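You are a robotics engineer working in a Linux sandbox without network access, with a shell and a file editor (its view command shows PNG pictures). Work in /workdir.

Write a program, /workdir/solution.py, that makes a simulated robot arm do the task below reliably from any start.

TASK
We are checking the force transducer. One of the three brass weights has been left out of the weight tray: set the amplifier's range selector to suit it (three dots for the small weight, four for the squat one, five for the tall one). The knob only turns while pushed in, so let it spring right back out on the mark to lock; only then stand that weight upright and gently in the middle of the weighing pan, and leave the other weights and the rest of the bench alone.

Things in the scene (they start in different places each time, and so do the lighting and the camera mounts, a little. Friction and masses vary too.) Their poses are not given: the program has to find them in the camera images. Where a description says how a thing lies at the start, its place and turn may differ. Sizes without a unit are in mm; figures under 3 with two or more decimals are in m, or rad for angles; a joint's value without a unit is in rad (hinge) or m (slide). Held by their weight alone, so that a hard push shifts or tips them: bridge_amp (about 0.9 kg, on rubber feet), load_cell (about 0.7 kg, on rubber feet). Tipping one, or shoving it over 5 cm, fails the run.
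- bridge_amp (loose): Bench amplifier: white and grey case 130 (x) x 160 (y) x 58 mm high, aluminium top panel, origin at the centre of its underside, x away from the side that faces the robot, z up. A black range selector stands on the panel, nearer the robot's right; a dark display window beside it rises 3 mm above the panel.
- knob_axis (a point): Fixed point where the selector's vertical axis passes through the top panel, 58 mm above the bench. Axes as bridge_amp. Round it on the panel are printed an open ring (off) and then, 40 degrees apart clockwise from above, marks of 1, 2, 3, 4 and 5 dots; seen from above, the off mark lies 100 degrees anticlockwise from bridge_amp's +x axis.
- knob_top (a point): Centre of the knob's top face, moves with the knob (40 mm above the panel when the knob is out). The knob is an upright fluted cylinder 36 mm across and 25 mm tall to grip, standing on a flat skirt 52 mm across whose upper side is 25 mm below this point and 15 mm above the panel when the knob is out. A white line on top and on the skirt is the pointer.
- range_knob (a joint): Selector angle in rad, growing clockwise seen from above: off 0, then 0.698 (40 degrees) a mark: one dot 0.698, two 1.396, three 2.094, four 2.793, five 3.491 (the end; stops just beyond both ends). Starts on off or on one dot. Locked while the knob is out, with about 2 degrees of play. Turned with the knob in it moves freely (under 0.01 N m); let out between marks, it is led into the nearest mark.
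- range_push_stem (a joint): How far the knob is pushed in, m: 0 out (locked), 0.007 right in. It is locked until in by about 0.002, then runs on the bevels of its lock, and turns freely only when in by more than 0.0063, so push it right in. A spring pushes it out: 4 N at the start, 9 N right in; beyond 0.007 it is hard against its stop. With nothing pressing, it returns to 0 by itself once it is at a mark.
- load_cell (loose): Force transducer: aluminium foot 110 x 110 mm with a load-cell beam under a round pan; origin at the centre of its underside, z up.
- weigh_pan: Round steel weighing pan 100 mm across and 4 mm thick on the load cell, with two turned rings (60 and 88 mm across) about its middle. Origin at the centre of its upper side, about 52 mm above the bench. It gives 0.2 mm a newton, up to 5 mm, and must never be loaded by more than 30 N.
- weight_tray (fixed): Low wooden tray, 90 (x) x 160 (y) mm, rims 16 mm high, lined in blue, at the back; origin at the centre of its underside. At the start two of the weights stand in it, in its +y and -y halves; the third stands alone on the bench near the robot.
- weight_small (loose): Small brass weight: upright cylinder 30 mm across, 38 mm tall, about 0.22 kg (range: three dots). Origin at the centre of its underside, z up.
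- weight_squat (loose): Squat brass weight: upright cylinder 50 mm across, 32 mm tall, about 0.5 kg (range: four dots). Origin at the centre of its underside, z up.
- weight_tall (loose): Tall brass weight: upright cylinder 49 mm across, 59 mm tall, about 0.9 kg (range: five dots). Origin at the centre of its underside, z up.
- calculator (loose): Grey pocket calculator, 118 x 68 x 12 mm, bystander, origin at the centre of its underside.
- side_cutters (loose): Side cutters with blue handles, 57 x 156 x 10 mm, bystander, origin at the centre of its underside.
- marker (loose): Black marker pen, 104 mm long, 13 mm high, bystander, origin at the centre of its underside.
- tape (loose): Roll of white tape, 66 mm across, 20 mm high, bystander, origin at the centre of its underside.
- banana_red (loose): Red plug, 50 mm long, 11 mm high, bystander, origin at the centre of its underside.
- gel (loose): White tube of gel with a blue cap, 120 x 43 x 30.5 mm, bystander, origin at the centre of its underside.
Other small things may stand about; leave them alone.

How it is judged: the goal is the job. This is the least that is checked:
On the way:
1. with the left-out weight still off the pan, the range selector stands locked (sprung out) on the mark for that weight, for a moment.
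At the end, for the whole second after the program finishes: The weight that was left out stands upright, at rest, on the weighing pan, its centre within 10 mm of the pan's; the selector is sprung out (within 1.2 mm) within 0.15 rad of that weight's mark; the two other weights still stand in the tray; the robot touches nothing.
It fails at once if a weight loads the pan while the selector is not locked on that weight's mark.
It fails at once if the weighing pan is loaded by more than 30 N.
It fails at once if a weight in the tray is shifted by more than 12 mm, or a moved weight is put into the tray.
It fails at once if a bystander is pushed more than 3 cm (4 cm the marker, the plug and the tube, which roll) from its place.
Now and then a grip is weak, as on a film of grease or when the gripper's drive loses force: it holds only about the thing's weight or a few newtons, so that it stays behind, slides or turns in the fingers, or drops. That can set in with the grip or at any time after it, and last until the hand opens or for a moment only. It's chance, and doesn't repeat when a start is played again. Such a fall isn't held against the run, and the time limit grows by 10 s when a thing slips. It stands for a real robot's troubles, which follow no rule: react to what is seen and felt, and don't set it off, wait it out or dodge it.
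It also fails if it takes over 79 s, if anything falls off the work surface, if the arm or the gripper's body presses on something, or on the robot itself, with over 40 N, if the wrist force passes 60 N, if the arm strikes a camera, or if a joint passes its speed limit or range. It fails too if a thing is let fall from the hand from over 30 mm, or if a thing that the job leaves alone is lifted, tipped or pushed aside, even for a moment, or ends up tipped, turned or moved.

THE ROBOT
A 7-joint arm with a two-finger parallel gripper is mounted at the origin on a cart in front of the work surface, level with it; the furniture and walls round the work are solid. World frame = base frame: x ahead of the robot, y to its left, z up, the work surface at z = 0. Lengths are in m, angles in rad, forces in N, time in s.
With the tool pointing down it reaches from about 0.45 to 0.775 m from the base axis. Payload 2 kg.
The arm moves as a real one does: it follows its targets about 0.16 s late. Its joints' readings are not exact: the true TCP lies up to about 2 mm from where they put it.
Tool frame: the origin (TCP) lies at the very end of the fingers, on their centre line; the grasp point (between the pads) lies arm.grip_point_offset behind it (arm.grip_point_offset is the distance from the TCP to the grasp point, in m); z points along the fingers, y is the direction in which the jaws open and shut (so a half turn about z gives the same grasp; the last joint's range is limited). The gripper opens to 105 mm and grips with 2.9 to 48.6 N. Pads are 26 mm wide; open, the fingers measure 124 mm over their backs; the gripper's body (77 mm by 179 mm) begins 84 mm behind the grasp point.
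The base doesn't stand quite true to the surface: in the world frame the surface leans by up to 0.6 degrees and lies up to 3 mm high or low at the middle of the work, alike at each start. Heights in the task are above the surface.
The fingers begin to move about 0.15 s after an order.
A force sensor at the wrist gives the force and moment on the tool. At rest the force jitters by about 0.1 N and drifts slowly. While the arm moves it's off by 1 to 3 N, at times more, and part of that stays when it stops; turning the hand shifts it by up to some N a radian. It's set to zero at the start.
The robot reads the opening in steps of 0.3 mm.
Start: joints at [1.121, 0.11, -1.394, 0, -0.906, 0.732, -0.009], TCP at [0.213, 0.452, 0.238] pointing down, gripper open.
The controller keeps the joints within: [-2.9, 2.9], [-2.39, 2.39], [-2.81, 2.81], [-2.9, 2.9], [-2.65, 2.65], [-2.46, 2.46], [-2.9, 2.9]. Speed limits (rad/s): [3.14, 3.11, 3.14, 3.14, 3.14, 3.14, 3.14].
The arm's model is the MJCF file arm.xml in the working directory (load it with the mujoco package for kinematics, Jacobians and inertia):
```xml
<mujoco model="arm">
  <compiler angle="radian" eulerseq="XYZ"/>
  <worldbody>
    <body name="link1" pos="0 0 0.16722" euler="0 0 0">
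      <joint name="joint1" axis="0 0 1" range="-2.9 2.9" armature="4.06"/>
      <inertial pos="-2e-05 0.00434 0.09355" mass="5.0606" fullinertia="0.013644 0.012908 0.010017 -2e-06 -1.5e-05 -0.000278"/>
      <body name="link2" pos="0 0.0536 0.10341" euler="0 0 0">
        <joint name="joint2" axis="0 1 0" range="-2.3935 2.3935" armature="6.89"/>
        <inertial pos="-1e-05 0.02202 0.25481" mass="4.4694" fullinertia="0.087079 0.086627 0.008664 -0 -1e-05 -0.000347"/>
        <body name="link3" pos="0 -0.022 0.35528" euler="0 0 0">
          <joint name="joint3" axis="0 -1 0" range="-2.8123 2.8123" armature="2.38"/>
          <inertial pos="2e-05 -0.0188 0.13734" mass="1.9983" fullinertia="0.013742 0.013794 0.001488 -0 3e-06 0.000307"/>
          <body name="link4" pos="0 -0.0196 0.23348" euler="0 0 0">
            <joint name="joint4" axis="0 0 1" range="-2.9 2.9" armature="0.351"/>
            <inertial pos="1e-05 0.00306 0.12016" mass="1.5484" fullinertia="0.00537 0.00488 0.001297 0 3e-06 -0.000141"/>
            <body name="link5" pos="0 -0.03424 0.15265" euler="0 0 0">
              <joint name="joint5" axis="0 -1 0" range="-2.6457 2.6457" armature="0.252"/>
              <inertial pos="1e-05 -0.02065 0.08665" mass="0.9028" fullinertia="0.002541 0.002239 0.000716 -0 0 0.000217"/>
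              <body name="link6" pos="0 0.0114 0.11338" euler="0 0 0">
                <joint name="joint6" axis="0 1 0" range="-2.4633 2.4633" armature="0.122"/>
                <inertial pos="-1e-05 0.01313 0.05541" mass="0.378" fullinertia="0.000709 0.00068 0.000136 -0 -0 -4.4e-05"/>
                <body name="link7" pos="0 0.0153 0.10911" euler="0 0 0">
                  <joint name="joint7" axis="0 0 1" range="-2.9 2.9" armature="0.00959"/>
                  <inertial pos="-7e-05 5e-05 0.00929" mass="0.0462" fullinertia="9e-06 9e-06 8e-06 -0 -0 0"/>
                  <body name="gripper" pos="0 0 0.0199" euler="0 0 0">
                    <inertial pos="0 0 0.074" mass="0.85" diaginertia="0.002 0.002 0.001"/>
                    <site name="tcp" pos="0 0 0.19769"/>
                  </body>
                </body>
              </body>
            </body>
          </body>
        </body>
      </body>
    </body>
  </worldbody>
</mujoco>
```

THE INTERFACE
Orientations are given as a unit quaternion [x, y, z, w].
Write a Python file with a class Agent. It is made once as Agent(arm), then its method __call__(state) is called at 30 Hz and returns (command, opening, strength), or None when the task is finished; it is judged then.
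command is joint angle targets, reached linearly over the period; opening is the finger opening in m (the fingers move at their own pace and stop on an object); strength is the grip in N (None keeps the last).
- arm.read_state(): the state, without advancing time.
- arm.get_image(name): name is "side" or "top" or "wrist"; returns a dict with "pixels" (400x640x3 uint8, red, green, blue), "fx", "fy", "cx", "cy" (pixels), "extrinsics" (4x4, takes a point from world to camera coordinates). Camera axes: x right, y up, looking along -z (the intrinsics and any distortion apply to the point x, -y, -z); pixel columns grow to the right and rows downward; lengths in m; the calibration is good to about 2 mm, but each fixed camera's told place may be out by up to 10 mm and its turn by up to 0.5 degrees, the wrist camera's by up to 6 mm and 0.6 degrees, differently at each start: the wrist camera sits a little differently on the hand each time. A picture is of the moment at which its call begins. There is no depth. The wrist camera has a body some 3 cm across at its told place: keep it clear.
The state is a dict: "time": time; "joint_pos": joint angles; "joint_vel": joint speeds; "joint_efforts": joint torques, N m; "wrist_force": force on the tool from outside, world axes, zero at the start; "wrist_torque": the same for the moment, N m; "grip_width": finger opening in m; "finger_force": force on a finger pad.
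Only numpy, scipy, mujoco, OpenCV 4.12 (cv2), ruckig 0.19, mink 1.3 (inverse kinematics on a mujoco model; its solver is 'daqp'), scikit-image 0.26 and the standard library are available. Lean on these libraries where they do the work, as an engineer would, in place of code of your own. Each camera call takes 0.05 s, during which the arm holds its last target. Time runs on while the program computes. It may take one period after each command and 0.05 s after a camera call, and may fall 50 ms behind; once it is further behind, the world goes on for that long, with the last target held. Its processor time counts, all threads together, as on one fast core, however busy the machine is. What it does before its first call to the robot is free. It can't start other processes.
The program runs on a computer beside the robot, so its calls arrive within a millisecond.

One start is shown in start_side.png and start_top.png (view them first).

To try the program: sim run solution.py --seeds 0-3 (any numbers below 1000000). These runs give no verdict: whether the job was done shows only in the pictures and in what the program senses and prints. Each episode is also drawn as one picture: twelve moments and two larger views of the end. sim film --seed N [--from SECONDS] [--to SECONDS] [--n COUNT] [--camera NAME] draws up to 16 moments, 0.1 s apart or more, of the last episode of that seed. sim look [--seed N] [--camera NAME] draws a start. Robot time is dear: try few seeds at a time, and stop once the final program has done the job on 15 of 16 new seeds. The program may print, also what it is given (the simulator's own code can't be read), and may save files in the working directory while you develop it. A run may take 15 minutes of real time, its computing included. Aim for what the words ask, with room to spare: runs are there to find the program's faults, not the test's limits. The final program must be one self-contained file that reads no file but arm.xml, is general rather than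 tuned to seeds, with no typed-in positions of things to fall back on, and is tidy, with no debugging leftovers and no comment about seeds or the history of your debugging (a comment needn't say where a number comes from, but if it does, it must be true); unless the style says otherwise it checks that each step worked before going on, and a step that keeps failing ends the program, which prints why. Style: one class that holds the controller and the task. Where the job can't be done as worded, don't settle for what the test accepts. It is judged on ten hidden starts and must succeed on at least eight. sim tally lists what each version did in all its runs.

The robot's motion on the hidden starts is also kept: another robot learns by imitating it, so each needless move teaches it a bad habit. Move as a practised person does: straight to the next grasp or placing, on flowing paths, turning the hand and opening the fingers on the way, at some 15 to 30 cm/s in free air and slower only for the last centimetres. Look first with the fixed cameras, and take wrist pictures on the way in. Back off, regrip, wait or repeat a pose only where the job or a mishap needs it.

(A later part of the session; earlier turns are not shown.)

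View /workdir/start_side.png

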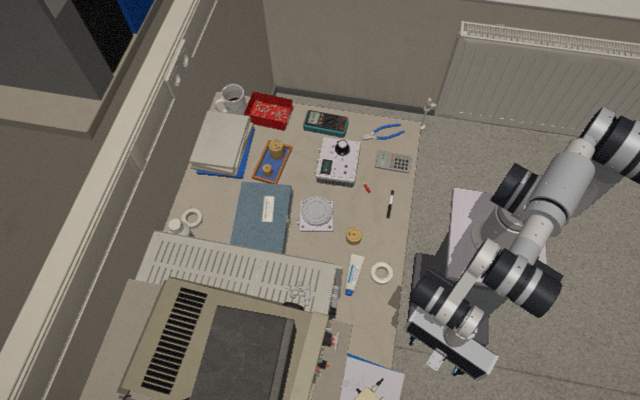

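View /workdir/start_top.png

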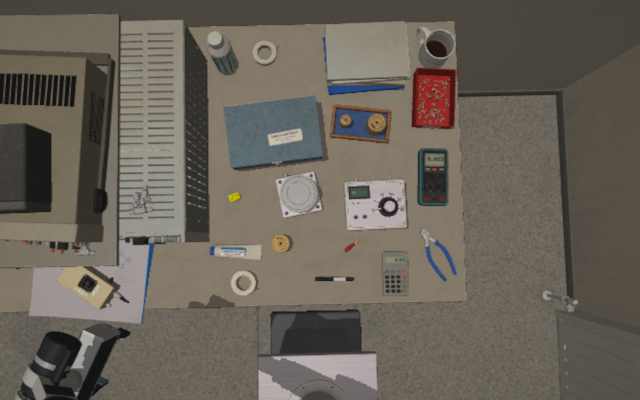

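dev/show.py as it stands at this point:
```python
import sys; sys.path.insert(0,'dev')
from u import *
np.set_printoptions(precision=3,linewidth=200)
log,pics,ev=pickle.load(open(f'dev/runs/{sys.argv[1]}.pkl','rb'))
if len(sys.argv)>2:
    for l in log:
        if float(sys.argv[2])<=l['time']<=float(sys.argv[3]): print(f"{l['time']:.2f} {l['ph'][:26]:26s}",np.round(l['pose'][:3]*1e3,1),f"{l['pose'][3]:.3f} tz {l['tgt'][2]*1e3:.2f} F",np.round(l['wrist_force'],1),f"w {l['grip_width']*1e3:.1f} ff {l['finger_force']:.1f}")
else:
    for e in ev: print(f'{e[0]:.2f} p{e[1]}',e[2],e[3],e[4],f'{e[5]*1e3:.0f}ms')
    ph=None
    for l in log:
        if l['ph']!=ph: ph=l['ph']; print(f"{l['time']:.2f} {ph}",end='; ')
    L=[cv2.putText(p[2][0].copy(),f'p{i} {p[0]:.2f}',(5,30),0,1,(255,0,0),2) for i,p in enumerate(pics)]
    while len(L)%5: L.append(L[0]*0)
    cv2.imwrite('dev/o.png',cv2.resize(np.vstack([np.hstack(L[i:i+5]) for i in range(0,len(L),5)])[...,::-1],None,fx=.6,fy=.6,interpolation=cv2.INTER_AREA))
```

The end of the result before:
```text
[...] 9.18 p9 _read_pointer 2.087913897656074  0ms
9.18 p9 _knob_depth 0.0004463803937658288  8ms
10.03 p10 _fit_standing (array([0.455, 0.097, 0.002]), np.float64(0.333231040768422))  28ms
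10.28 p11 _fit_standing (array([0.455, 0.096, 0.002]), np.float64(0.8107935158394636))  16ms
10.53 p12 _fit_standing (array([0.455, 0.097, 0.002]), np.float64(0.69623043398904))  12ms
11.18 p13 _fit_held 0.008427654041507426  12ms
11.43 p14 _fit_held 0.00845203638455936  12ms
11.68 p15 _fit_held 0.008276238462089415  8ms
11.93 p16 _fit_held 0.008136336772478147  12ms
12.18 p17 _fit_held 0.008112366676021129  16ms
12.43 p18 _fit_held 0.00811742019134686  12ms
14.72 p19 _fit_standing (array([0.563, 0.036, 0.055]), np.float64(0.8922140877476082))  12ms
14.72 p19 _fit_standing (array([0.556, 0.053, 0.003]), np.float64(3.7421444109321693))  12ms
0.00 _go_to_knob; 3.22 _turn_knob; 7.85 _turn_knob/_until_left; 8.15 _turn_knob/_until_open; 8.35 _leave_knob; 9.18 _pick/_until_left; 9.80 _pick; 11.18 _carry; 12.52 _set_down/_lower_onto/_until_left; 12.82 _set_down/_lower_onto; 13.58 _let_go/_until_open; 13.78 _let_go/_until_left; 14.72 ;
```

View /workdir/pics/film_4_0.png

View /workdir/dev/o.png

```bash
cd /workdir; python dev/show.py 0 3.9 8.8; python dev/show.py 0 10.6 14
```

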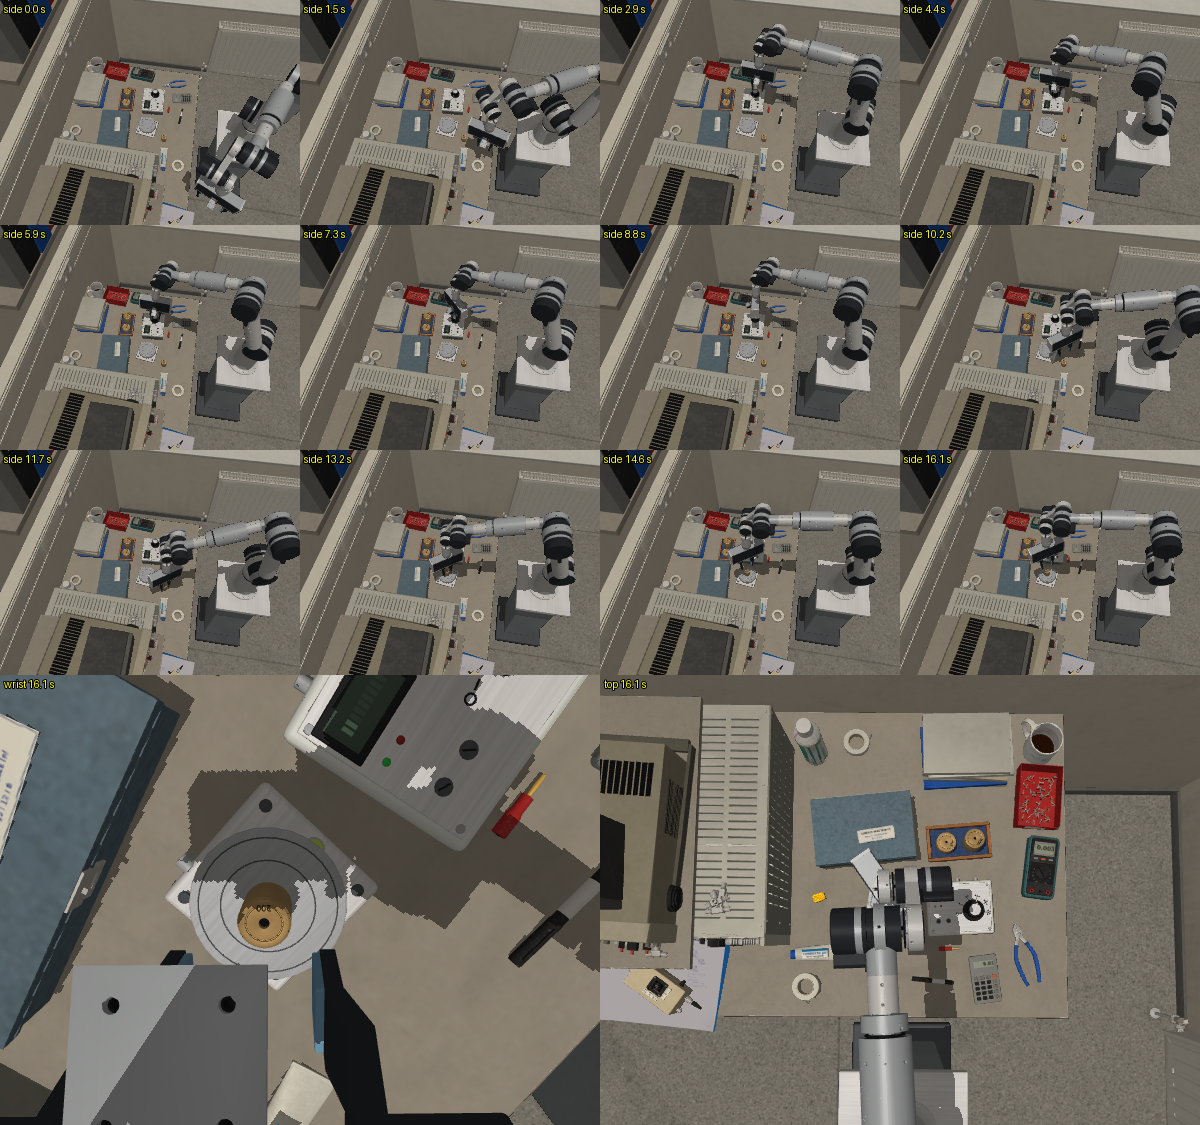

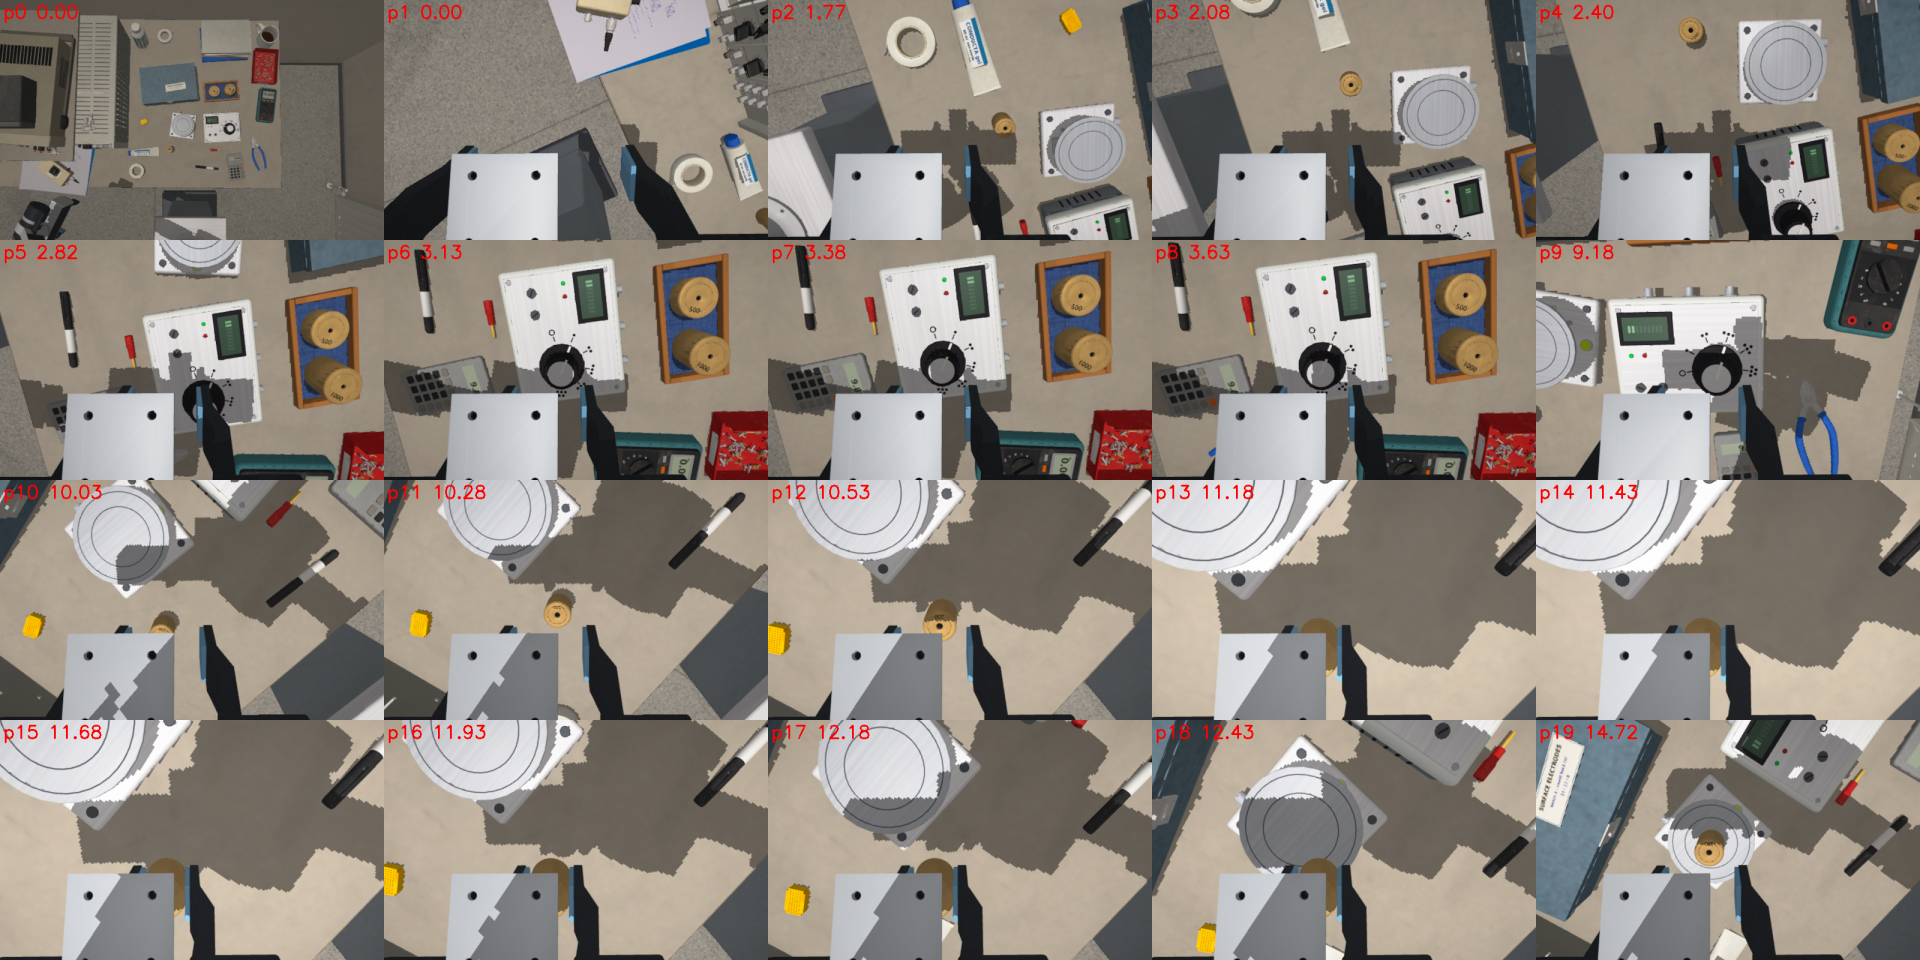

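```text
3.92 _turn_knob                 [ 546.2 -165.5  116.4] 1.501 tz 88.31 F [-2.7  0.2 -0.7] w 45.0 ff 0.0
3.95 _turn_knob                 [ 546.  -165.4  110.7] 1.501 tz 84.83 F [-3.   0.5 -0.5] w 45.0 ff 0.0
3.98 _turn_knob                 [ 545.8 -165.4  105.2] 1.501 tz 82.21 F [-3.5  0.2  0.2] w 45.0 ff 0.0
4.02 _turn_knob                 [ 545.7 -165.4  100.1] 1.501 tz 80.45 F [-3.3  0.7  0. ] w 45.0 ff 0.0
4.05 _turn_knob                 [ 545.6 -165.3   95.3] 1.501 tz 79.38 F [-2.8  0.  -0.3] w 45.0 ff 0.0
4.08 _turn_knob                 [ 545.4 -165.3   91.2] 1.501 tz 78.65 F [-2.8 -0.5 -0.4] w 45.0 ff 0.0
4.12 _turn_knob                 [ 545.3 -165.2   87.6] 1.501 tz 77.97 F [-2.7 -0.4 -0.4] w 45.0 ff 0.0
4.15 _turn_knob                 [ 545.2 -165.2   84.7] 1.501 tz 77.30 F [-2.9 -0.2 -0.6] w 45.0 ff 0.0
4.18 _turn_knob                 [ 545.2 -165.2   82.6] 1.501 tz 76.63 F [-2.9 -0.4 -0.5] w 45.0 ff 0.0
4.22 _turn_knob                 [ 545.3 -165.2   81. ] 1.501 tz 75.97 F [-2.8 -0.1 -0. ] w 45.0 ff 0.0
4.25 _turn_knob                 [ 545.5 -165.3   79.8] 1.501 tz 75.30 F [-2.9 -0.1  0. ] w 45.0 ff 0.0
4.28 _turn_knob                 [ 545.7 -165.4   78.9] 1.501 tz 74.63 F [-2.9  0.1 -0.2] w 45.0 ff 0.0
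4.32 _turn_knob                 [ 546.  -165.4   78.2] 1.501 tz 73.96 F [-2.9  0.2 -0.1] w 45.0 ff 0.0
4.35 _turn_knob                 [ 546.2 -165.5   77.6] 1.501 tz 73.30 F [-2.9 -0.1 -0.2] w 45.0 ff 0.0
4.38 _turn_knob                 [ 546.3 -165.5   76.9] 1.501 tz 72.63 F [-3.3  0.2 -0.1] w 45.0 ff 0.0
4.42 _turn_knob                 [ 546.3 -165.6   76.3] 1.501 tz 71.96 F [-3.2  0.2 -0. ] w 45.0 ff 0.0
4.45 _turn_knob                 [ 546.3 -165.5   75.6] 1.501 tz 71.32 F [-2.9  0.3  1. ] w 45.0 ff 0.7
4.48 _turn_knob                 [ 546.3 -165.6   75. ] 1.501 tz 70.86 F [-3.5  0.3  3.8] w 45.0 ff 1.9
4.52 _turn_knob                 [ 546.4 -165.6   74.5] 1.501 tz 70.68 F [-3.7  0.2  4.1] w 45.0 ff 2.1
4.55 _turn_knob                 [ 546.4 -165.6   74. ] 1.501 tz 70.66 F [-3.6  0.4  4.6] w 45.0 ff 2.3
4.58 _turn_knob                 [ 546.4 -165.6   73.4] 1.501 tz 70.56 F [-3.7  0.2  5. ] w 45.0 ff 2.5
4.62 _turn_knob                 [ 546.3 -165.6   72.8] 1.501 tz 70.46 F [-3.9  0.   5.3] w 45.0 ff 2.7
4.65 _turn_knob                 [ 546.2 -165.5   72.4] 1.501 tz 70.37 F [-4.9 -0.   5.8] w 44.3 ff 2.9
4.68 _turn_knob                 [ 545.8 -165.4   71.9] 1.501 tz 70.28 F [-6.2 -0.5  6.3] w 41.2 ff 3.0
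4.72 _turn_knob                 [ 545.6 -165.4   71.6] 1.501 tz 70.19 F [-7.4  0.5  5.9] w 36.7 ff 4.0
4.75 _turn_knob                 [ 546.2 -165.5   71.5] 1.501 tz 70.12 F [-5.2  1.7  7.1] w 35.6 ff 15.1
4.78 _turn_knob                 [ 546.2 -165.5   71.3] 1.501 tz 70.03 F [-4.2  1.5  6.2] w 35.6 ff 15.1
4.82 _turn_knob                 [ 546.1 -165.5   71.3] 1.501 tz 69.94 F [-3.6  1.4  6.3] w 35.6 ff 15.1
4.85 _turn_knob                 [ 546.2 -165.5   71.2] 1.501 tz 69.86 F [-3.5  1.2  6.4] w 35.6 ff 15.2
4.88 _turn_knob                 [ 546.1 -165.5   71.2] 1.501 tz 69.78 F [-3.8  1.5  6.6] w 35.6 ff 15.2
4.92 _turn_knob                 [ 546.2 -165.5   71.2] 1.501 tz 69.69 F [-3.9  1.6  6.5] w 35.6 ff 15.2
4.95 _turn_knob                 [ 546.2 -165.5   71.1] 1.501 tz 69.61 F [-3.8  1.6  6.5] w 35.6 ff 15.2
4.98 _turn_knob                 [ 546.2 -165.5   71.1] 1.501 tz 69.53 F [-3.6  1.5  6.5] w 35.6 ff 15.2
5.02 _turn_knob                 [ 546.2 -165.5   71. ] 1.501 tz 69.44 F [-4.4  1.5  6.6] w 35.6 ff 15.2
5.05 _turn_knob                 [ 546.2 -165.5   71. ] 1.501 tz 69.36 F [-4.3  1.6  6.7] w 35.6 ff 15.2
5.08 _turn_knob                 [ 546.2 -165.5   70.9] 1.501 tz 69.28 F [-3.9  1.5  6.6] w 35.6 ff 15.2
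5.12 _turn_knob                 [ 546.1 -165.5   70.8] 1.501 tz 69.20 F [-4.1  1.5  6.7] w 35.6 ff 15.2
5.15 _turn_knob                 [ 546.1 -165.5   70.8] 1.501 tz 69.12 F [-4.3  1.5  6.7] w 35.6 ff 15.3
5.18 _turn_knob                 [ 546.2 -165.5   70.6] 1.501 tz 69.04 F [-4.2  1.4  6.8] w 35.6 ff 15.3
5.22 _turn_knob                 [ 546.2 -165.5   70.4] 1.501 tz 68.97 F [-4.1  1.4  7.1] w 35.6 ff 15.3
5.25 _turn_knob                 [ 546.2 -165.5   70.4] 1.501 tz 68.89 F [-4.2  1.2  7.1] w 35.6 ff 15.3
5.28 _turn_knob                 [ 546.1 -165.5   70.3] 1.501 tz 68.82 F [-4.   1.5  7.1] w 35.6 ff 15.4
5.32 _turn_knob                 [ 546.2 -165.5   70.2] 1.501 tz 68.74 F [-4.2  1.5  7.2] w 35.6 ff 15.4
5.35 _turn_knob                 [ 546.2 -165.5   70.1] 1.501 tz 68.67 F [-4.1  1.7  7.5] w 35.6 ff 15.4
5.38 _turn_knob                 [ 546.1 -165.5   70. ] 1.501 tz 68.60 F [-4.1  1.6  7.4] w 35.6 ff 15.4
5.42 _turn_knob                 [ 546.1 -165.5   70. ] 1.501 tz 68.53 F [-4.2  1.6  7.2] w 35.6 ff 15.4
5.45 _turn_knob                 [ 546.2 -165.5   69.9] 1.501 tz 68.46 F [-4.2  1.5  7.5] w 35.6 ff 15.4
5.48 _turn_knob                 [ 546.2 -165.5   69.9] 1.501 tz 68.39 F [-4.2  1.5  7.5] w 35.6 ff 15.4
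5.52 _turn_knob                 [ 546.2 -165.5   69.8] 1.501 tz 68.32 F [-4.3  1.4  7.6] w 35.6 ff 15.5
5.55 _turn_knob                 [ 546.2 -165.5   69.7] 1.501 tz 68.25 F [-4.2  1.5  7.8] w 35.6 ff 15.5
5.58 _turn_knob                 [ 546.2 -165.5   69.7] 1.501 tz 68.18 F [-4.2  1.5  7.6] w 35.6 ff 15.5
5.62 _turn_knob                 [ 546.1 -165.5   69.6] 1.501 tz 68.12 F [-4.3  1.6  7.8] w 35.6 ff 15.5
5.65 _turn_knob                 [ 546.2 -165.5   69.5] 1.501 tz 68.05 F [-4.4  1.6  7.8] w 35.6 ff 15.5
5.68 _turn_knob                 [ 546.1 -165.5   69.5] 1.501 tz 67.99 F [-4.1  1.6  7.9] w 35.6 ff 15.5
5.72 _turn_knob                 [ 546.1 -165.5   69.4] 1.501 tz 67.92 F [-4.2  1.6  7.7] w 35.6 ff 15.5
5.75 _turn_knob                 [ 546.2 -165.5   69.4] 1.501 tz 67.85 F [-4.2  1.5  7.8] w 35.6 ff 15.5
5.78 _turn_knob                 [ 546.2 -165.5   69.3] 1.501 tz 67.79 F [-4.2  1.4  7.9] w 35.6 ff 15.6
5.82 _turn_knob                 [ 546.2 -165.5   69.3] 1.501 tz 67.72 F [-4.2  1.6  7.9] w 35.6 ff 15.6
5.85 _turn_knob                 [ 546.2 -165.5   69.2] 1.501 tz 67.66 F [-4.3  1.5  7.9] w 35.6 ff 15.6
5.88 _turn_knob                 [ 546.2 -165.5   69.1] 1.501 tz 67.60 F [-4.3  1.5  8. ] w 35.6 ff 15.6
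5.92 _turn_knob                 [ 546.2 -165.5   69.1] 1.501 tz 67.53 F [-4.2  1.6  8. ] w 35.6 ff 15.6
5.95 _turn_knob                 [ 546.2 -165.5   69. ] 1.501 tz 67.47 F [-4.2  1.5  8. ] w 35.6 ff 15.6
5.98 _turn_knob                 [ 546.2 -165.5   68.9] 1.501 tz 67.41 F [-4.4  1.6  8.1] w 35.6 ff 15.6
6.02 _turn_knob                 [ 546.2 -165.5   68.9] 1.501 tz 67.35 F [-4.4  1.7  8.1] w 35.6 ff 15.6
6.05 _turn_knob                 [ 546.2 -165.5   68.8] 1.501 tz 67.29 F [-4.4  1.5  8.2] w 35.6 ff 15.7
6.08 _turn_knob                 [ 546.1 -165.5   68.7] 1.501 tz 67.23 F [-4.3  1.7  8.1] w 35.6 ff 15.7
6.12 _turn_knob                 [ 546.2 -165.5   68.7] 1.501 tz 67.17 F [-4.4  1.6  8.2] w 35.6 ff 15.7
6.15 _turn_knob                 [ 546.2 -165.5   68.7] 1.501 tz 67.11 F [-4.3  1.6  8.2] w 35.6 ff 15.7
6.18 _turn_knob                 [ 546.1 -165.4   68.6] 1.501 tz 67.05 F [-4.4  1.6  8.4] w 35.6 ff 15.7
6.22 _turn_knob                 [ 546.2 -165.5   68.5] 1.501 tz 66.99 F [-4.4  1.5  8.4] w 35.6 ff 15.7
6.25 _turn_knob                 [ 546.2 -165.5   68.5] 1.501 tz 66.94 F [-4.5  1.6  9.2] w 35.6 ff 16.0
6.28 _turn_knob                 [ 546.2 -165.5   68.5] 1.501 tz 66.90 F [-4.8  1.7  9.5] w 35.6 ff 16.1
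6.32 _turn_knob                 [ 546.2 -165.5   68.5] 1.501 tz 66.86 F [-4.6  1.6  9.6] w 35.6 ff 16.1
6.35 _turn_knob                 [ 546.1 -165.5   68.5] 1.501 tz 66.82 F [-4.7  1.7  9.9] w 35.6 ff 16.1
6.38 _turn_knob                 [ 546.2 -165.5   68.5] 1.501 tz 66.78 F [-4.8  1.7 10. ] w 35.6 ff 16.2
6.42 _turn_knob                 [ 546.2 -165.5   68.5] 1.501 tz 66.75 F [-4.8  1.8 10.2] w 35.6 ff 16.3
6.45 _turn_knob                 [ 546.2 -165.5   68.5] 1.501 tz 66.72 F [-4.9  1.8 10.5] w 35.6 ff 16.4
6.48 _turn_knob                 [ 546.2 -165.5   68.5] 1.501 tz 66.69 F [-4.9  1.8 10.7] w 35.6 ff 16.4
6.52 _turn_knob                 [ 546.2 -165.5   68.5] 1.501 tz 66.64 F [-5.   1.7 10.9] w 35.6 ff 16.5
6.55 _turn_knob                 [ 546.2 -165.5   68.5] 1.501 tz 66.62 F [-5.   1.7 11.1] w 35.6 ff 16.5
6.58 _turn_knob                 [ 546.2 -165.5   68.5] 1.501 tz 66.60 F [-5.   1.8 11.3] w 35.6 ff 16.6
6.62 _turn_knob                 [ 546.2 -165.5   68.5] 1.501 tz 66.58 F [-5.1  1.9 11.4] w 35.6 ff 16.6
6.65 _turn_knob                 [ 546.2 -165.5   68.5] 1.501 tz 66.56 F [-5.2  1.8 11.5] w 35.6 ff 16.7
6.68 _turn_knob                 [ 546.2 -165.5   68.5] 1.500 tz 66.55 F [-4.9  1.7 11.7] w 35.6 ff 16.7
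6.72 _turn_knob                 [ 546.2 -165.5   68.4] 1.497 tz 66.54 F [-5.1  1.6 12. ] w 35.6 ff 16.8
6.75 _turn_knob                 [ 546.2 -165.5   68.4] 1.490 tz 66.53 F [-5.1  1.8 12.1] w 35.6 ff 16.8
6.78 _turn_knob                 [ 546.2 -165.5   68.5] 1.480 tz 66.52 F [-5.3  1.8 12. ] w 35.6 ff 16.8
6.82 _turn_knob                 [ 546.2 -165.5   68.5] 1.465 tz 66.51 F [-5.   1.8 12. ] w 35.6 ff 16.8
6.85 _turn_knob                 [ 546.1 -165.5   68.5] 1.446 tz 66.51 F [-4.5  1.8 12.7] w 35.6 ff 16.9
6.88 _turn_knob                 [ 546.2 -165.5   68.4] 1.420 tz 66.51 F [-4.6  2.  13. ] w 35.6 ff 16.9
6.92 _turn_knob                 [ 546.2 -165.5   68.5] 1.389 tz 66.52 F [-5.4  2.1 12.9] w 35.6 ff 16.9
6.95 _turn_knob                 [ 546.1 -165.5   68.5] 1.352 tz 66.52 F [-4.8  2.1 12.9] w 35.6 ff 16.9
6.98 _turn_knob                 [ 546.1 -165.5   68.4] 1.310 tz 66.52 F [-4.3  2.3 13. ] w 35.6 ff 17.0
7.02 _turn_knob                 [ 546.1 -165.5   68.4] 1.262 tz 66.53 F [-4.4  2.1 13. ] w 35.6 ff 17.0
7.05 _turn_knob                 [ 546.1 -165.4   68.4] 1.209 tz 66.53 F [-4.   1.9 13.3] w 35.6 ff 17.0
7.08 _turn_knob                 [ 546.1 -165.5   68.4] 1.152 tz 66.54 F [-3.6  2.5 13.2] w 35.6 ff 17.1
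7.12 _turn_knob                 [ 546.1 -165.4   68.4] 1.093 tz 66.55 F [-3.8  3.  13.5] w 35.6 ff 17.1
7.15 _turn_knob                 [ 546.1 -165.4   68.4] 1.032 tz 66.57 F [-2.8  3.1 14. ] w 35.6 ff 17.1
7.18 _turn_knob                 [ 546.1 -165.4   68.4] 0.969 tz 66.58 F [-3.3  3.1 13.8] w 35.6 ff 17.2
7.22 _turn_knob                 [ 546.1 -165.4   68.4] 0.905 tz 66.59 F [-2.9  3.2 13.3] w 35.6 ff 17.2
7.25 _turn_knob                 [ 546.  -165.4   68.4] 0.840 tz 66.59 F [-2.6  3.  12.8] w 35.6 ff 17.2
7.28 _turn_knob                 [ 546.  -165.4   68.4] 0.774 tz 66.60 F [-1.8  2.6 13.3] w 35.6 ff 17.3
7.32 _turn_knob                 [ 546.  -165.4   68.4] 0.708 tz 66.61 F [-1.3  3.  13.8] w 35.6 ff 17.3
7.35 _turn_knob                 [ 546.  -165.4   68.4] 0.643 tz 66.63 F [-0.7  2.6 14.4] w 35.6 ff 17.3
7.38 _turn_knob                 [ 546.  -165.4   68.4] 0.579 tz 66.65 F [-1.1  2.8 14.1] w 35.6 ff 17.3
7.42 _turn_knob                 [ 546.  -165.3   68.4] 0.516 tz 66.67 F [-1.4  2.8 14.1] w 35.6 ff 17.4
7.45 _turn_knob                 [ 546.  -165.3   68.4] 0.457 tz 66.69 F [-0.7  3.3 14. ] w 35.6 ff 17.4
7.48 _turn_knob                 [ 546.  -165.3   68.4] 0.400 tz 66.70 F [-0.2  2.9 13.9] w 35.6 ff 17.4
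7.52 _turn_knob                 [ 546.  -165.3   68.4] 0.349 tz 66.72 F [ 0.1  2.4 14. ] w 35.6 ff 17.4
7.55 _turn_knob                 [ 546.  -165.3   68.4] 0.302 tz 66.73 F [ 0.7  2.5 13.9] w 35.6 ff 17.4
7.58 _turn_knob                 [ 546.  -165.3   68.4] 0.261 tz 66.75 F [ 0.9  2.3 13.7] w 35.6 ff 17.4
7.62 _turn_knob                 [ 546.  -165.3   68.4] 0.226 tz 66.76 F [ 0.5  2.2 13.9] w 35.6 ff 17.4
7.65 _turn_knob                 [ 546.  -165.3   68.4] 0.197 tz 66.78 F [ 0.3  1.9 14. ] w 35.6 ff 17.4
7.68 _turn_knob                 [ 546.  -165.3   68.4] 0.173 tz 66.80 F [ 0.2  2.1 14.2] w 35.6 ff 17.4
7.72 _turn_knob                 [ 546.  -165.3   68.4] 0.155 tz 66.82 F [ 0.8  2.3 14. ] w 35.6 ff 17.4
7.75 _turn_knob                 [ 546.  -165.3   68.4] 0.141 tz 66.83 F [ 0.6  2.1 14.1] w 35.6 ff 17.4
7.78 _turn_knob                 [ 546.  -165.3   68.4] 0.131 tz 66.85 F [ 1.1  2.3 13.9] w 35.6 ff 17.4
7.82 _turn_knob                 [ 546.  -165.3   68.4] 0.124 tz 66.87 F [ 1.   2.3 14. ] w 35.6 ff 17.4
7.85 _turn_knob/_until_left     [ 546.  -165.3   68.4] 0.118 tz 66.90 F [ 1.   2.  14.1] w 35.6 ff 17.4
7.88 _turn_knob/_until_left     [ 546.  -165.3   68.4] 0.115 tz 67.11 F [ 1.   1.9 14.3] w 35.6 ff 17.4
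7.92 _turn_knob/_until_left     [ 546.  -165.3   68.4] 0.112 tz 67.68 F [ 0.9  2.3 14.3] w 35.6 ff 17.4
7.95 _turn_knob/_until_left     [ 546.  -165.3   68.4] 0.111 tz 68.55 F [ 1.   2.  14.2] w 35.6 ff 17.4
7.98 _turn_knob/_until_left     [ 546.  -165.3   68.4] 0.109 tz 69.54 F [ 1.   1.9 14. ] w 35.6 ff 17.4
8.02 _turn_knob/_until_left     [ 546.  -165.3   68.4] 0.109 tz 70.55 F [ 1.   1.8 14.2] w 35.6 ff 17.4
8.05 _turn_knob/_until_left     [ 546.  -165.3   68.4] 0.108 tz 71.55 F [ 1.   2.1 14. ] w 35.6 ff 17.4
8.08 _turn_knob/_until_left     [ 546.  -165.3   68.4] 0.108 tz 72.55 F [ 1.1  2.  14.1] w 35.6 ff 17.4
8.12 _turn_knob/_until_left     [ 546.  -165.3   68.4] 0.107 tz 73.52 F [ 1.   2.  14.2] w 35.6 ff 17.4
8.15 _turn_knob/_until_open     [ 546.  -165.3   68.4] 0.107 tz 74.30 F [ 2.1  1.6 13.6] w 35.6 ff 17.3
8.18 _turn_knob/_until_open     [ 545.9 -165.3   68.4] 0.107 tz 74.73 F [ 3.1  1.2 13.1] w 35.6 ff 17.1
8.22 _turn_knob/_until_open     [ 545.9 -165.3   68.4] 0.107 tz 74.86 F [ 4.1  0.8 12.6] w 35.6 ff 17.0
8.25 _turn_knob/_until_open     [ 545.9 -165.3   68.5] 0.107 tz 74.87 F [ 5.1  0.4 12.2] w 35.6 ff 16.8
8.28 _turn_knob/_until_open     [ 545.9 -165.2   68.5] 0.107 tz 74.87 F [ 5.8  0.2 11.7] w 35.6 ff 16.7
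8.32 _turn_knob/_until_open     [ 545.9 -165.4   68.5] 0.107 tz 74.87 F [ 6.2 -3.8 10.9] w 36.3 ff 6.1
8.35 _leave_knob                [ 545.9 -165.4   68.5] 0.107 tz 74.90 F [ 5.7 -5.1  9.7] w 39.4 ff 4.7
8.38 _leave_knob                [ 545.9 -165.5   68.5] 0.107 tz 75.11 F [ 6.  -6.1  8.3] w 43.9 ff 4.1
8.42 _leave_knob                [ 546.  -165.7   68.5] 0.107 tz 75.70 F [  7.4 -11.7   7.5] w 48.8 ff 2.8
8.45 _leave_knob                [ 546.  -165.5   68.5] 0.107 tz 76.84 F [ 6.6 -6.6  6.5] w 51.2 ff 3.6
8.48 _leave_knob                [ 546.  -165.5   68.5] 0.107 tz 78.73 F [ 7.3 -5.   2.2] w 52.6 ff 0.5
8.52 _leave_knob                [ 545.5 -165.4   68.4] 0.107 tz 81.49 F [ 5.5 -5.6 -0.6] w 53.3 ff 0.0
8.55 _leave_knob                [ 545.1 -165.2   68.6] 0.106 tz 85.14 F [ 6.4 -4.5 -0.7] w 53.6 ff 0.0
8.58 _leave_knob                [ 544.4 -165.    69.3] 0.106 tz 89.62 F [ 6.1 -4.8 -0.8] w 54.0 ff 0.0
8.62 _leave_knob                [ 543.8 -164.8   70.8] 0.106 tz 94.78 F [ 5.8 -5.8 -1.1] w 54.0 ff 0.0
8.65 _leave_knob                [ 543.6 -164.8   73.2] 0.106 tz 100.42 F [ 5.8 -5.8 -1.4] w 54.0 ff 0.0
8.68 _leave_knob                [ 543.7 -164.8   76.6] 0.105 tz 106.34 F [ 6.  -5.2 -1.2] w 54.0 ff 0.0
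8.72 _leave_knob                [ 544.1 -164.9   80.7] 0.105 tz 112.39 F [ 6.1 -5.2  0.1] w 54.0 ff 0.0
8.75 _leave_knob                [ 544.5 -165.    85.6] 0.105 tz 118.35 F [ 6.7 -4.8 -0.3] w 54.0 ff 0.0
8.78 _leave_knob                [ 545.  -165.2   91. ] 0.105 tz 124.05 F [ 7.2 -4.8 -0.5] w 54.0 ff 0.0
10.62 _pick                      [455.4  95.2  55.4] -0.962 tz 20.56 F [  5.  -13.7  -1. ] w 48.1 ff 0.0
10.65 _pick                      [454.9  95.1  49.2] -0.962 tz 16.93 F [  4.5 -13.7   0.6] w 48.1 ff 0.0
10.68 _pick                      [455.2  95.3  43.2] -0.962 tz 14.19 F [  5.  -13.3   1.2] w 48.1 ff 0.0
10.72 _pick                      [455.6  95.5  37.1] -0.962 tz 12.32 F [  5.  -13.4   1. ] w 48.1 ff 0.0
10.75 _pick                      [455.7  95.7  31.3] -0.961 tz 11.19 F [  4.7 -13.7   0.3] w 48.1 ff 0.0
10.78 _pick                      [455.3  95.7  26. ] -0.961 tz 10.61 F [  3.9 -13.7  -0.5] w 48.1 ff 0.0
10.82 _pick                      [454.7  95.8  21.5] -0.961 tz 10.40 F [  4.3 -13.8  -0.7] w 48.1 ff 0.0
10.85 _pick                      [454.2  95.8  17.9] -0.961 tz 10.37 F [  4.2 -13.5  -1.1] w 48.1 ff 0.0
10.88 _pick                      [454.   95.9  15.2] -0.961 tz 10.37 F [  4.5 -13.1  -0.4] w 48.1 ff 0.0
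10.92 _pick                      [454.1  96.   13.4] -0.961 tz 10.37 F [  4.9 -13.2  -0.6] w 48.1 ff 0.0
10.95 _pick                      [454.3  96.1  12.3] -0.960 tz 10.37 F [  4.8 -13.2  -0.5] w 48.1 ff 0.0
10.98 _pick                      [454.5  96.3  11.7] -0.960 tz 10.37 F [  4.8 -13.   -0.3] w 48.1 ff 0.0
11.02 _pick                      [454.9  96.4  11.4] -0.960 tz 10.37 F [  4.8 -13.1  -0.1] w 48.1 ff 0.0
11.05 _pick                      [455.2  96.5  11.3] -0.960 tz 10.37 F [  4.9 -12.9  -0.1] w 47.4 ff 0.0
11.08 _pick                      [455.4  96.6  11.3] -0.960 tz 10.37 F [  4.7 -13.2  -0.2] w 44.3 ff 0.0
11.12 _pick                      [455.6  96.6  11.3] -0.960 tz 10.37 F [  4.5 -13.2  -0.1] w 39.8 ff 0.0
11.15 _pick                      [455.6  96.7  11.2] -0.960 tz 10.37 F [  4.5 -13.   -0.2] w 34.6 ff 0.0
11.18 _carry                     [455.6  96.7  11.2] -0.960 tz 10.85 F [  4.5 -11.8   2.4] w 29.4 ff 32.2
11.27 _carry                     [455.7  96.7  11.2] -0.960 tz 11.70 F [  4.3 -13.    1.8] w 29.4 ff 40.0
11.30 _carry                     [455.7  96.7  11.2] -0.960 tz 13.19 F [  4.3 -13.    1.9] w 29.4 ff 40.0
11.33 _carry                     [455.7  96.7  11.2] -0.960 tz 15.50 F [  4.2 -13.    1.9] w 29.4 ff 40.0
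11.37 _carry                     [455.6  96.7  11.2] -0.960 tz 18.70 F [  4.2 -13.    1.9] w 29.4 ff 40.0
11.40 _carry                     [455.6  96.7  11.2] -0.960 tz 22.69 F [  4.2 -13.1   2. ] w 29.4 ff 40.0
11.43 _carry                     [455.6  96.7  11.2] -0.960 tz 34.93 F [  4.3 -12.8   1.9] w 29.4 ff 40.0
11.52 _carry                     [454.3  96.4  12.4] -0.960 tz 40.26 F [  4.9 -13.   -3.1] w 29.4 ff 40.0
11.55 _carry                     [452.4  96.   13.8] -0.960 tz 45.59 F [  4.6 -12.9  -3.9] w 29.4 ff 40.0
11.58 _carry                     [450.7  95.7  16.7] -0.960 tz 50.91 F [  3.6 -13.   -4. ] w 29.4 ff 40.0
11.62 _carry                     [450.   95.5  21.2] -0.960 tz 56.09 F [  3.2 -13.6  -3.3] w 29.4 ff 40.0
11.65 _carry                     [450.5  95.6  26.8] -0.960 tz 60.92 F [  4.3 -13.3  -2.2] w 29.4 ff 40.0
11.68 _carry                     [451.8  95.9  33.1] -0.960 tz 70.32 F [  4.5 -13.9  -1.6] w 29.4 ff 40.0
11.77 _carry                     [455.2  96.6  48.7] -0.960 tz 72.63 F [  4.7 -13.6  -1. ] w 29.4 ff 40.0
11.80 _carry                     [456.1  96.8  53.7] -0.960 tz 74.12 F [  5.  -12.9  -1.6] w 29.4 ff 40.0
11.83 _carry                     [456.3  96.8  58.2] -0.960 tz 74.95 F [  4.2 -13.4  -1.9] w 29.4 ff 40.0
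11.87 _carry                     [456.5  96.8  62.4] -0.960 tz 75.33 F [  3.4 -13.4  -1.6] w 29.4 ff 40.0
11.90 _carry                     [457.1  97.   66.1] -0.959 tz 75.43 F [  4.4 -13.4  -1.6] w 29.4 ff 40.0
11.93 _carry                     [458.4  97.1  69.1] -0.956 tz 75.43 F [  4.7 -12.8  -1.5] w 29.4 ff 40.0
12.02 _carry                     [464.9  95.2  75.6] -0.954 tz 75.43 F [  4.8 -13.2  -1.8] w 29.4 ff 40.0
12.05 _carry                     [467.7  93.6  77.1] -0.954 tz 75.43 F [  3.9 -11.8  -2. ] w 29.4 ff 40.0
12.08 _carry                     [471.   91.2  77.8] -0.953 tz 75.43 F [  4.  -12.2  -1.9] w 29.4 ff 40.0
12.12 _carry                     [475.   88.2  78.2] -0.953 tz 75.43 F [  4.2 -12.8  -1.6] w 29.4 ff 40.0
12.15 _carry                     [479.7  84.9  78.2] -0.954 tz 75.43 F [  4.5 -13.   -2.2] w 29.4 ff 40.0
12.18 _carry                     [485.2  81.3  78.2] -0.955 tz 75.43 F [  4.3 -12.9  -1.8] w 29.4 ff 40.0
12.27 _carry                     [500.5  72.8  77.8] -0.957 tz 75.43 F [  5.3 -13.   -2.4] w 29.4 ff 40.0
12.30 _carry                     [505.7  69.8  77.7] -0.957 tz 75.43 F [  4.2 -12.3  -2.5] w 29.4 ff 40.0
12.33 _carry                     [510.9  66.5  77.7] -0.956 tz 75.43 F [  3.9 -12.2  -1.7] w 29.4 ff 40.0
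12.37 _carry                     [517.1  62.9  77.7] -0.956 tz 75.43 F [  4.1 -12.4  -2.9] w 29.4 ff 40.0
12.40 _carry                     [523.8  59.3  77.8] -0.956 tz 75.43 F [  3.8 -12.6  -2.8] w 29.4 ff 40.0
12.43 _carry                     [530.5  55.8  77.8] -0.957 tz 75.43 F [  4.7 -12.8  -1.7] w 29.4 ff 40.0
12.52 _set_down/_lower_onto/_unt [544.1  48.4  77.6] -0.958 tz 75.40 F [  5.6 -12.7  -2.3] w 29.4 ff 40.0
12.55 _set_down/_lower_onto/_unt [547.7  46.2  77.4] -0.958 tz 75.18 F [  5.1 -12.6  -1.7] w 29.4 ff 40.0
12.58 _set_down/_lower_onto/_unt [550.6  44.3  77.2] -0.958 tz 74.59 F [  4.9 -12.8  -2.3] w 29.4 ff 40.0
12.62 _set_down/_lower_onto/_unt [553.3  42.7  77.1] -0.958 tz 73.56 F [  4.7 -13.   -1.7] w 29.4 ff 40.0
12.65 _set_down/_lower_onto/_unt [555.7  41.3  77. ] -0.958 tz 72.24 F [  5.1 -13.1  -1.8] w 29.4 ff 40.0
12.68 _set_down/_lower_onto/_unt [557.7  40.3  76.7] -0.958 tz 70.81 F [  5.  -13.5  -2.1] w 29.4 ff 40.0
12.72 _set_down/_lower_onto/_unt [559.1  39.5  76.2] -0.959 tz 69.46 F [  4.9 -13.3  -2.1] w 29.4 ff 40.0
12.75 _set_down/_lower_onto/_unt [560.   38.9  75.5] -0.959 tz 68.38 F [  4.6 -13.2  -1.6] w 29.4 ff 40.0
12.78 _set_down/_lower_onto/_unt [560.4  38.4  74.5] -0.959 tz 67.73 F [  4.7 -12.9  -1.8] w 29.4 ff 40.0
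12.82 _set_down/_lower_onto      [560.5  38.1  73.5] -0.959 tz 67.44 F [  4.5 -13.1  -2.4] w 29.4 ff 40.0
12.85 _set_down/_lower_onto      [560.6  37.9  72.5] -0.959 tz 67.20 F [  4.4 -13.   -2.1] w 29.4 ff 40.0
12.88 _set_down/_lower_onto      [560.7  37.7  71.7] -0.959 tz 66.88 F [  4.5 -12.9  -2.1] w 29.4 ff 40.0
12.92 _set_down/_lower_onto      [560.9  37.6  71. ] -0.959 tz 66.54 F [  4.6 -13.2  -2.4] w 29.4 ff 40.0
12.95 _set_down/_lower_onto      [561.   37.5  70.4] -0.959 tz 66.21 F [  4.3 -13.2  -2. ] w 29.4 ff 40.0
12.98 _set_down/_lower_onto      [561.4  37.4  69.9] -0.959 tz 65.87 F [  4.5 -13.2  -2. ] w 29.4 ff 40.0
13.02 _set_down/_lower_onto      [562.   37.4  69.5] -0.959 tz 65.54 F [  4.9 -13.3  -2.2] w 29.4 ff 40.0
13.05 _set_down/_lower_onto      [562.5  37.3  69.2] -0.959 tz 65.21 F [  4.8 -13.2  -2. ] w 29.4 ff 40.0
13.08 _set_down/_lower_onto      [562.9  37.3  68.9] -0.959 tz 64.87 F [  5.  -12.9  -1.9] w 29.4 ff 40.0
13.12 _set_down/_lower_onto      [563.3  37.2  68.7] -0.959 tz 64.54 F [  4.6 -12.9  -2. ] w 29.4 ff 40.0
13.15 _set_down/_lower_onto      [563.6  37.2  68.4] -0.960 tz 64.21 F [  5.1 -13.1  -1.9] w 29.4 ff 40.0
13.18 _set_down/_lower_onto      [563.6  37.1  68. ] -0.960 tz 63.87 F [  4.8 -12.8  -1.9] w 29.4 ff 40.0
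13.22 _set_down/_lower_onto      [563.5  37.1  67.4] -0.960 tz 63.54 F [  4.7 -13.1  -1.8] w 29.4 ff 40.0
13.25 _set_down/_lower_onto      [563.2  37.   66.8] -0.960 tz 63.21 F [  4.7 -13.   -2. ] w 29.4 ff 40.0
13.28 _set_down/_lower_onto      [562.9  37.   66.1] -0.960 tz 62.87 F [  4.5 -13.2  -2.4] w 29.4 ff 40.0
13.32 _set_down/_lower_onto      [562.6  36.9  65.5] -0.960 tz 62.54 F [  4.6 -13.3  -2.1] w 29.4 ff 40.0
13.35 _set_down/_lower_onto      [562.4  36.9  64.9] -0.960 tz 62.21 F [  4.7 -13.1  -2. ] w 29.4 ff 40.0
13.38 _set_down/_lower_onto      [562.3  36.9  64.4] -0.960 tz 61.87 F [  4.6 -13.   -2.3] w 29.4 ff 40.0
13.42 _set_down/_lower_onto      [562.2  36.8  63.9] -0.960 tz 61.54 F [  4.5 -12.8  -2. ] w 29.4 ff 40.0
13.45 _set_down/_lower_onto      [562.1  36.8  63.5] -0.960 tz 61.21 F [  4.3 -12.7  -1.8] w 29.4 ff 40.0
13.48 _set_down/_lower_onto      [562.1  36.8  63.1] -0.960 tz 60.87 F [  4.2 -12.6  -1.2] w 29.4 ff 40.0
13.52 _set_down/_lower_onto      [562.1  36.8  62.8] -0.960 tz 60.54 F [  4.1 -12.5   0.4] w 29.4 ff 40.0
13.55 _set_down/_lower_onto      [562.1  36.8  62.6] -0.960 tz 60.20 F [  3.9 -12.6   1.4] w 29.4 ff 40.0
13.58 _let_go/_until_open        [562.1  36.8  62.4] -0.960 tz 60.20 F [  3.7 -12.7   2.4] w 29.4 ff 40.0
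13.62 _let_go/_until_open        [562.1  36.8  62.2] -0.960 tz 60.20 F [  3.4 -12.7   3.3] w 29.4 ff 40.0
13.65 _let_go/_until_open        [562.2  36.8  62. ] -0.960 tz 60.20 F [  3.3 -12.9   4.3] w 29.4 ff 40.0
13.68 _let_go/_until_open        [562.2  36.8  61.8] -0.960 tz 60.20 F [  3.4 -12.9   5.2] w 29.4 ff 40.0
13.72 _let_go/_until_open        [562.3  36.9  61.6] -0.960 tz 60.20 F [  3.  -13.    5.9] w 29.4 ff 40.0
13.75 _let_go/_until_open        [562.2  36.8  61.5] -0.960 tz 60.20 F [  3.1 -13.1   4.3] w 30.1 ff 1.8
13.78 _let_go/_until_left        [562.5  36.9  61.2] -0.960 tz 60.24 F [  4.6 -12.9   0.1] w 33.2 ff 0.0
13.82 _let_go/_until_left        [562.6  36.8  60.8] -0.960 tz 60.45 F [  4.7 -13.1  -0. ] w 37.4 ff 0.0
13.85 _let_go/_until_left        [562.4  36.9  60.5] -0.960 tz 61.04 F [  4.4 -13.    0.2] w 42.6 ff 0.0
13.88 _let_go/_until_left        [562.2  36.8  60.3] -0.960 tz 62.18 F [  4.4 -13.1  -0.2] w 45.3 ff 0.0
13.92 _let_go/_until_left        [562.1  36.8  60.2] -0.960 tz 64.07 F [  4.3 -12.9  -0. ] w 46.7 ff 0.0
13.95 _let_go/_until_left        [562.2  36.8  60.2] -0.960 tz 66.83 F [  4.5 -12.8   0.3] w 47.4 ff 0.0
13.98 _let_go/_until_left        [562.1  36.8  60.2] -0.960 tz 70.48 F [  4.5 -12.9   0.1] w 47.7 ff 0.0
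```

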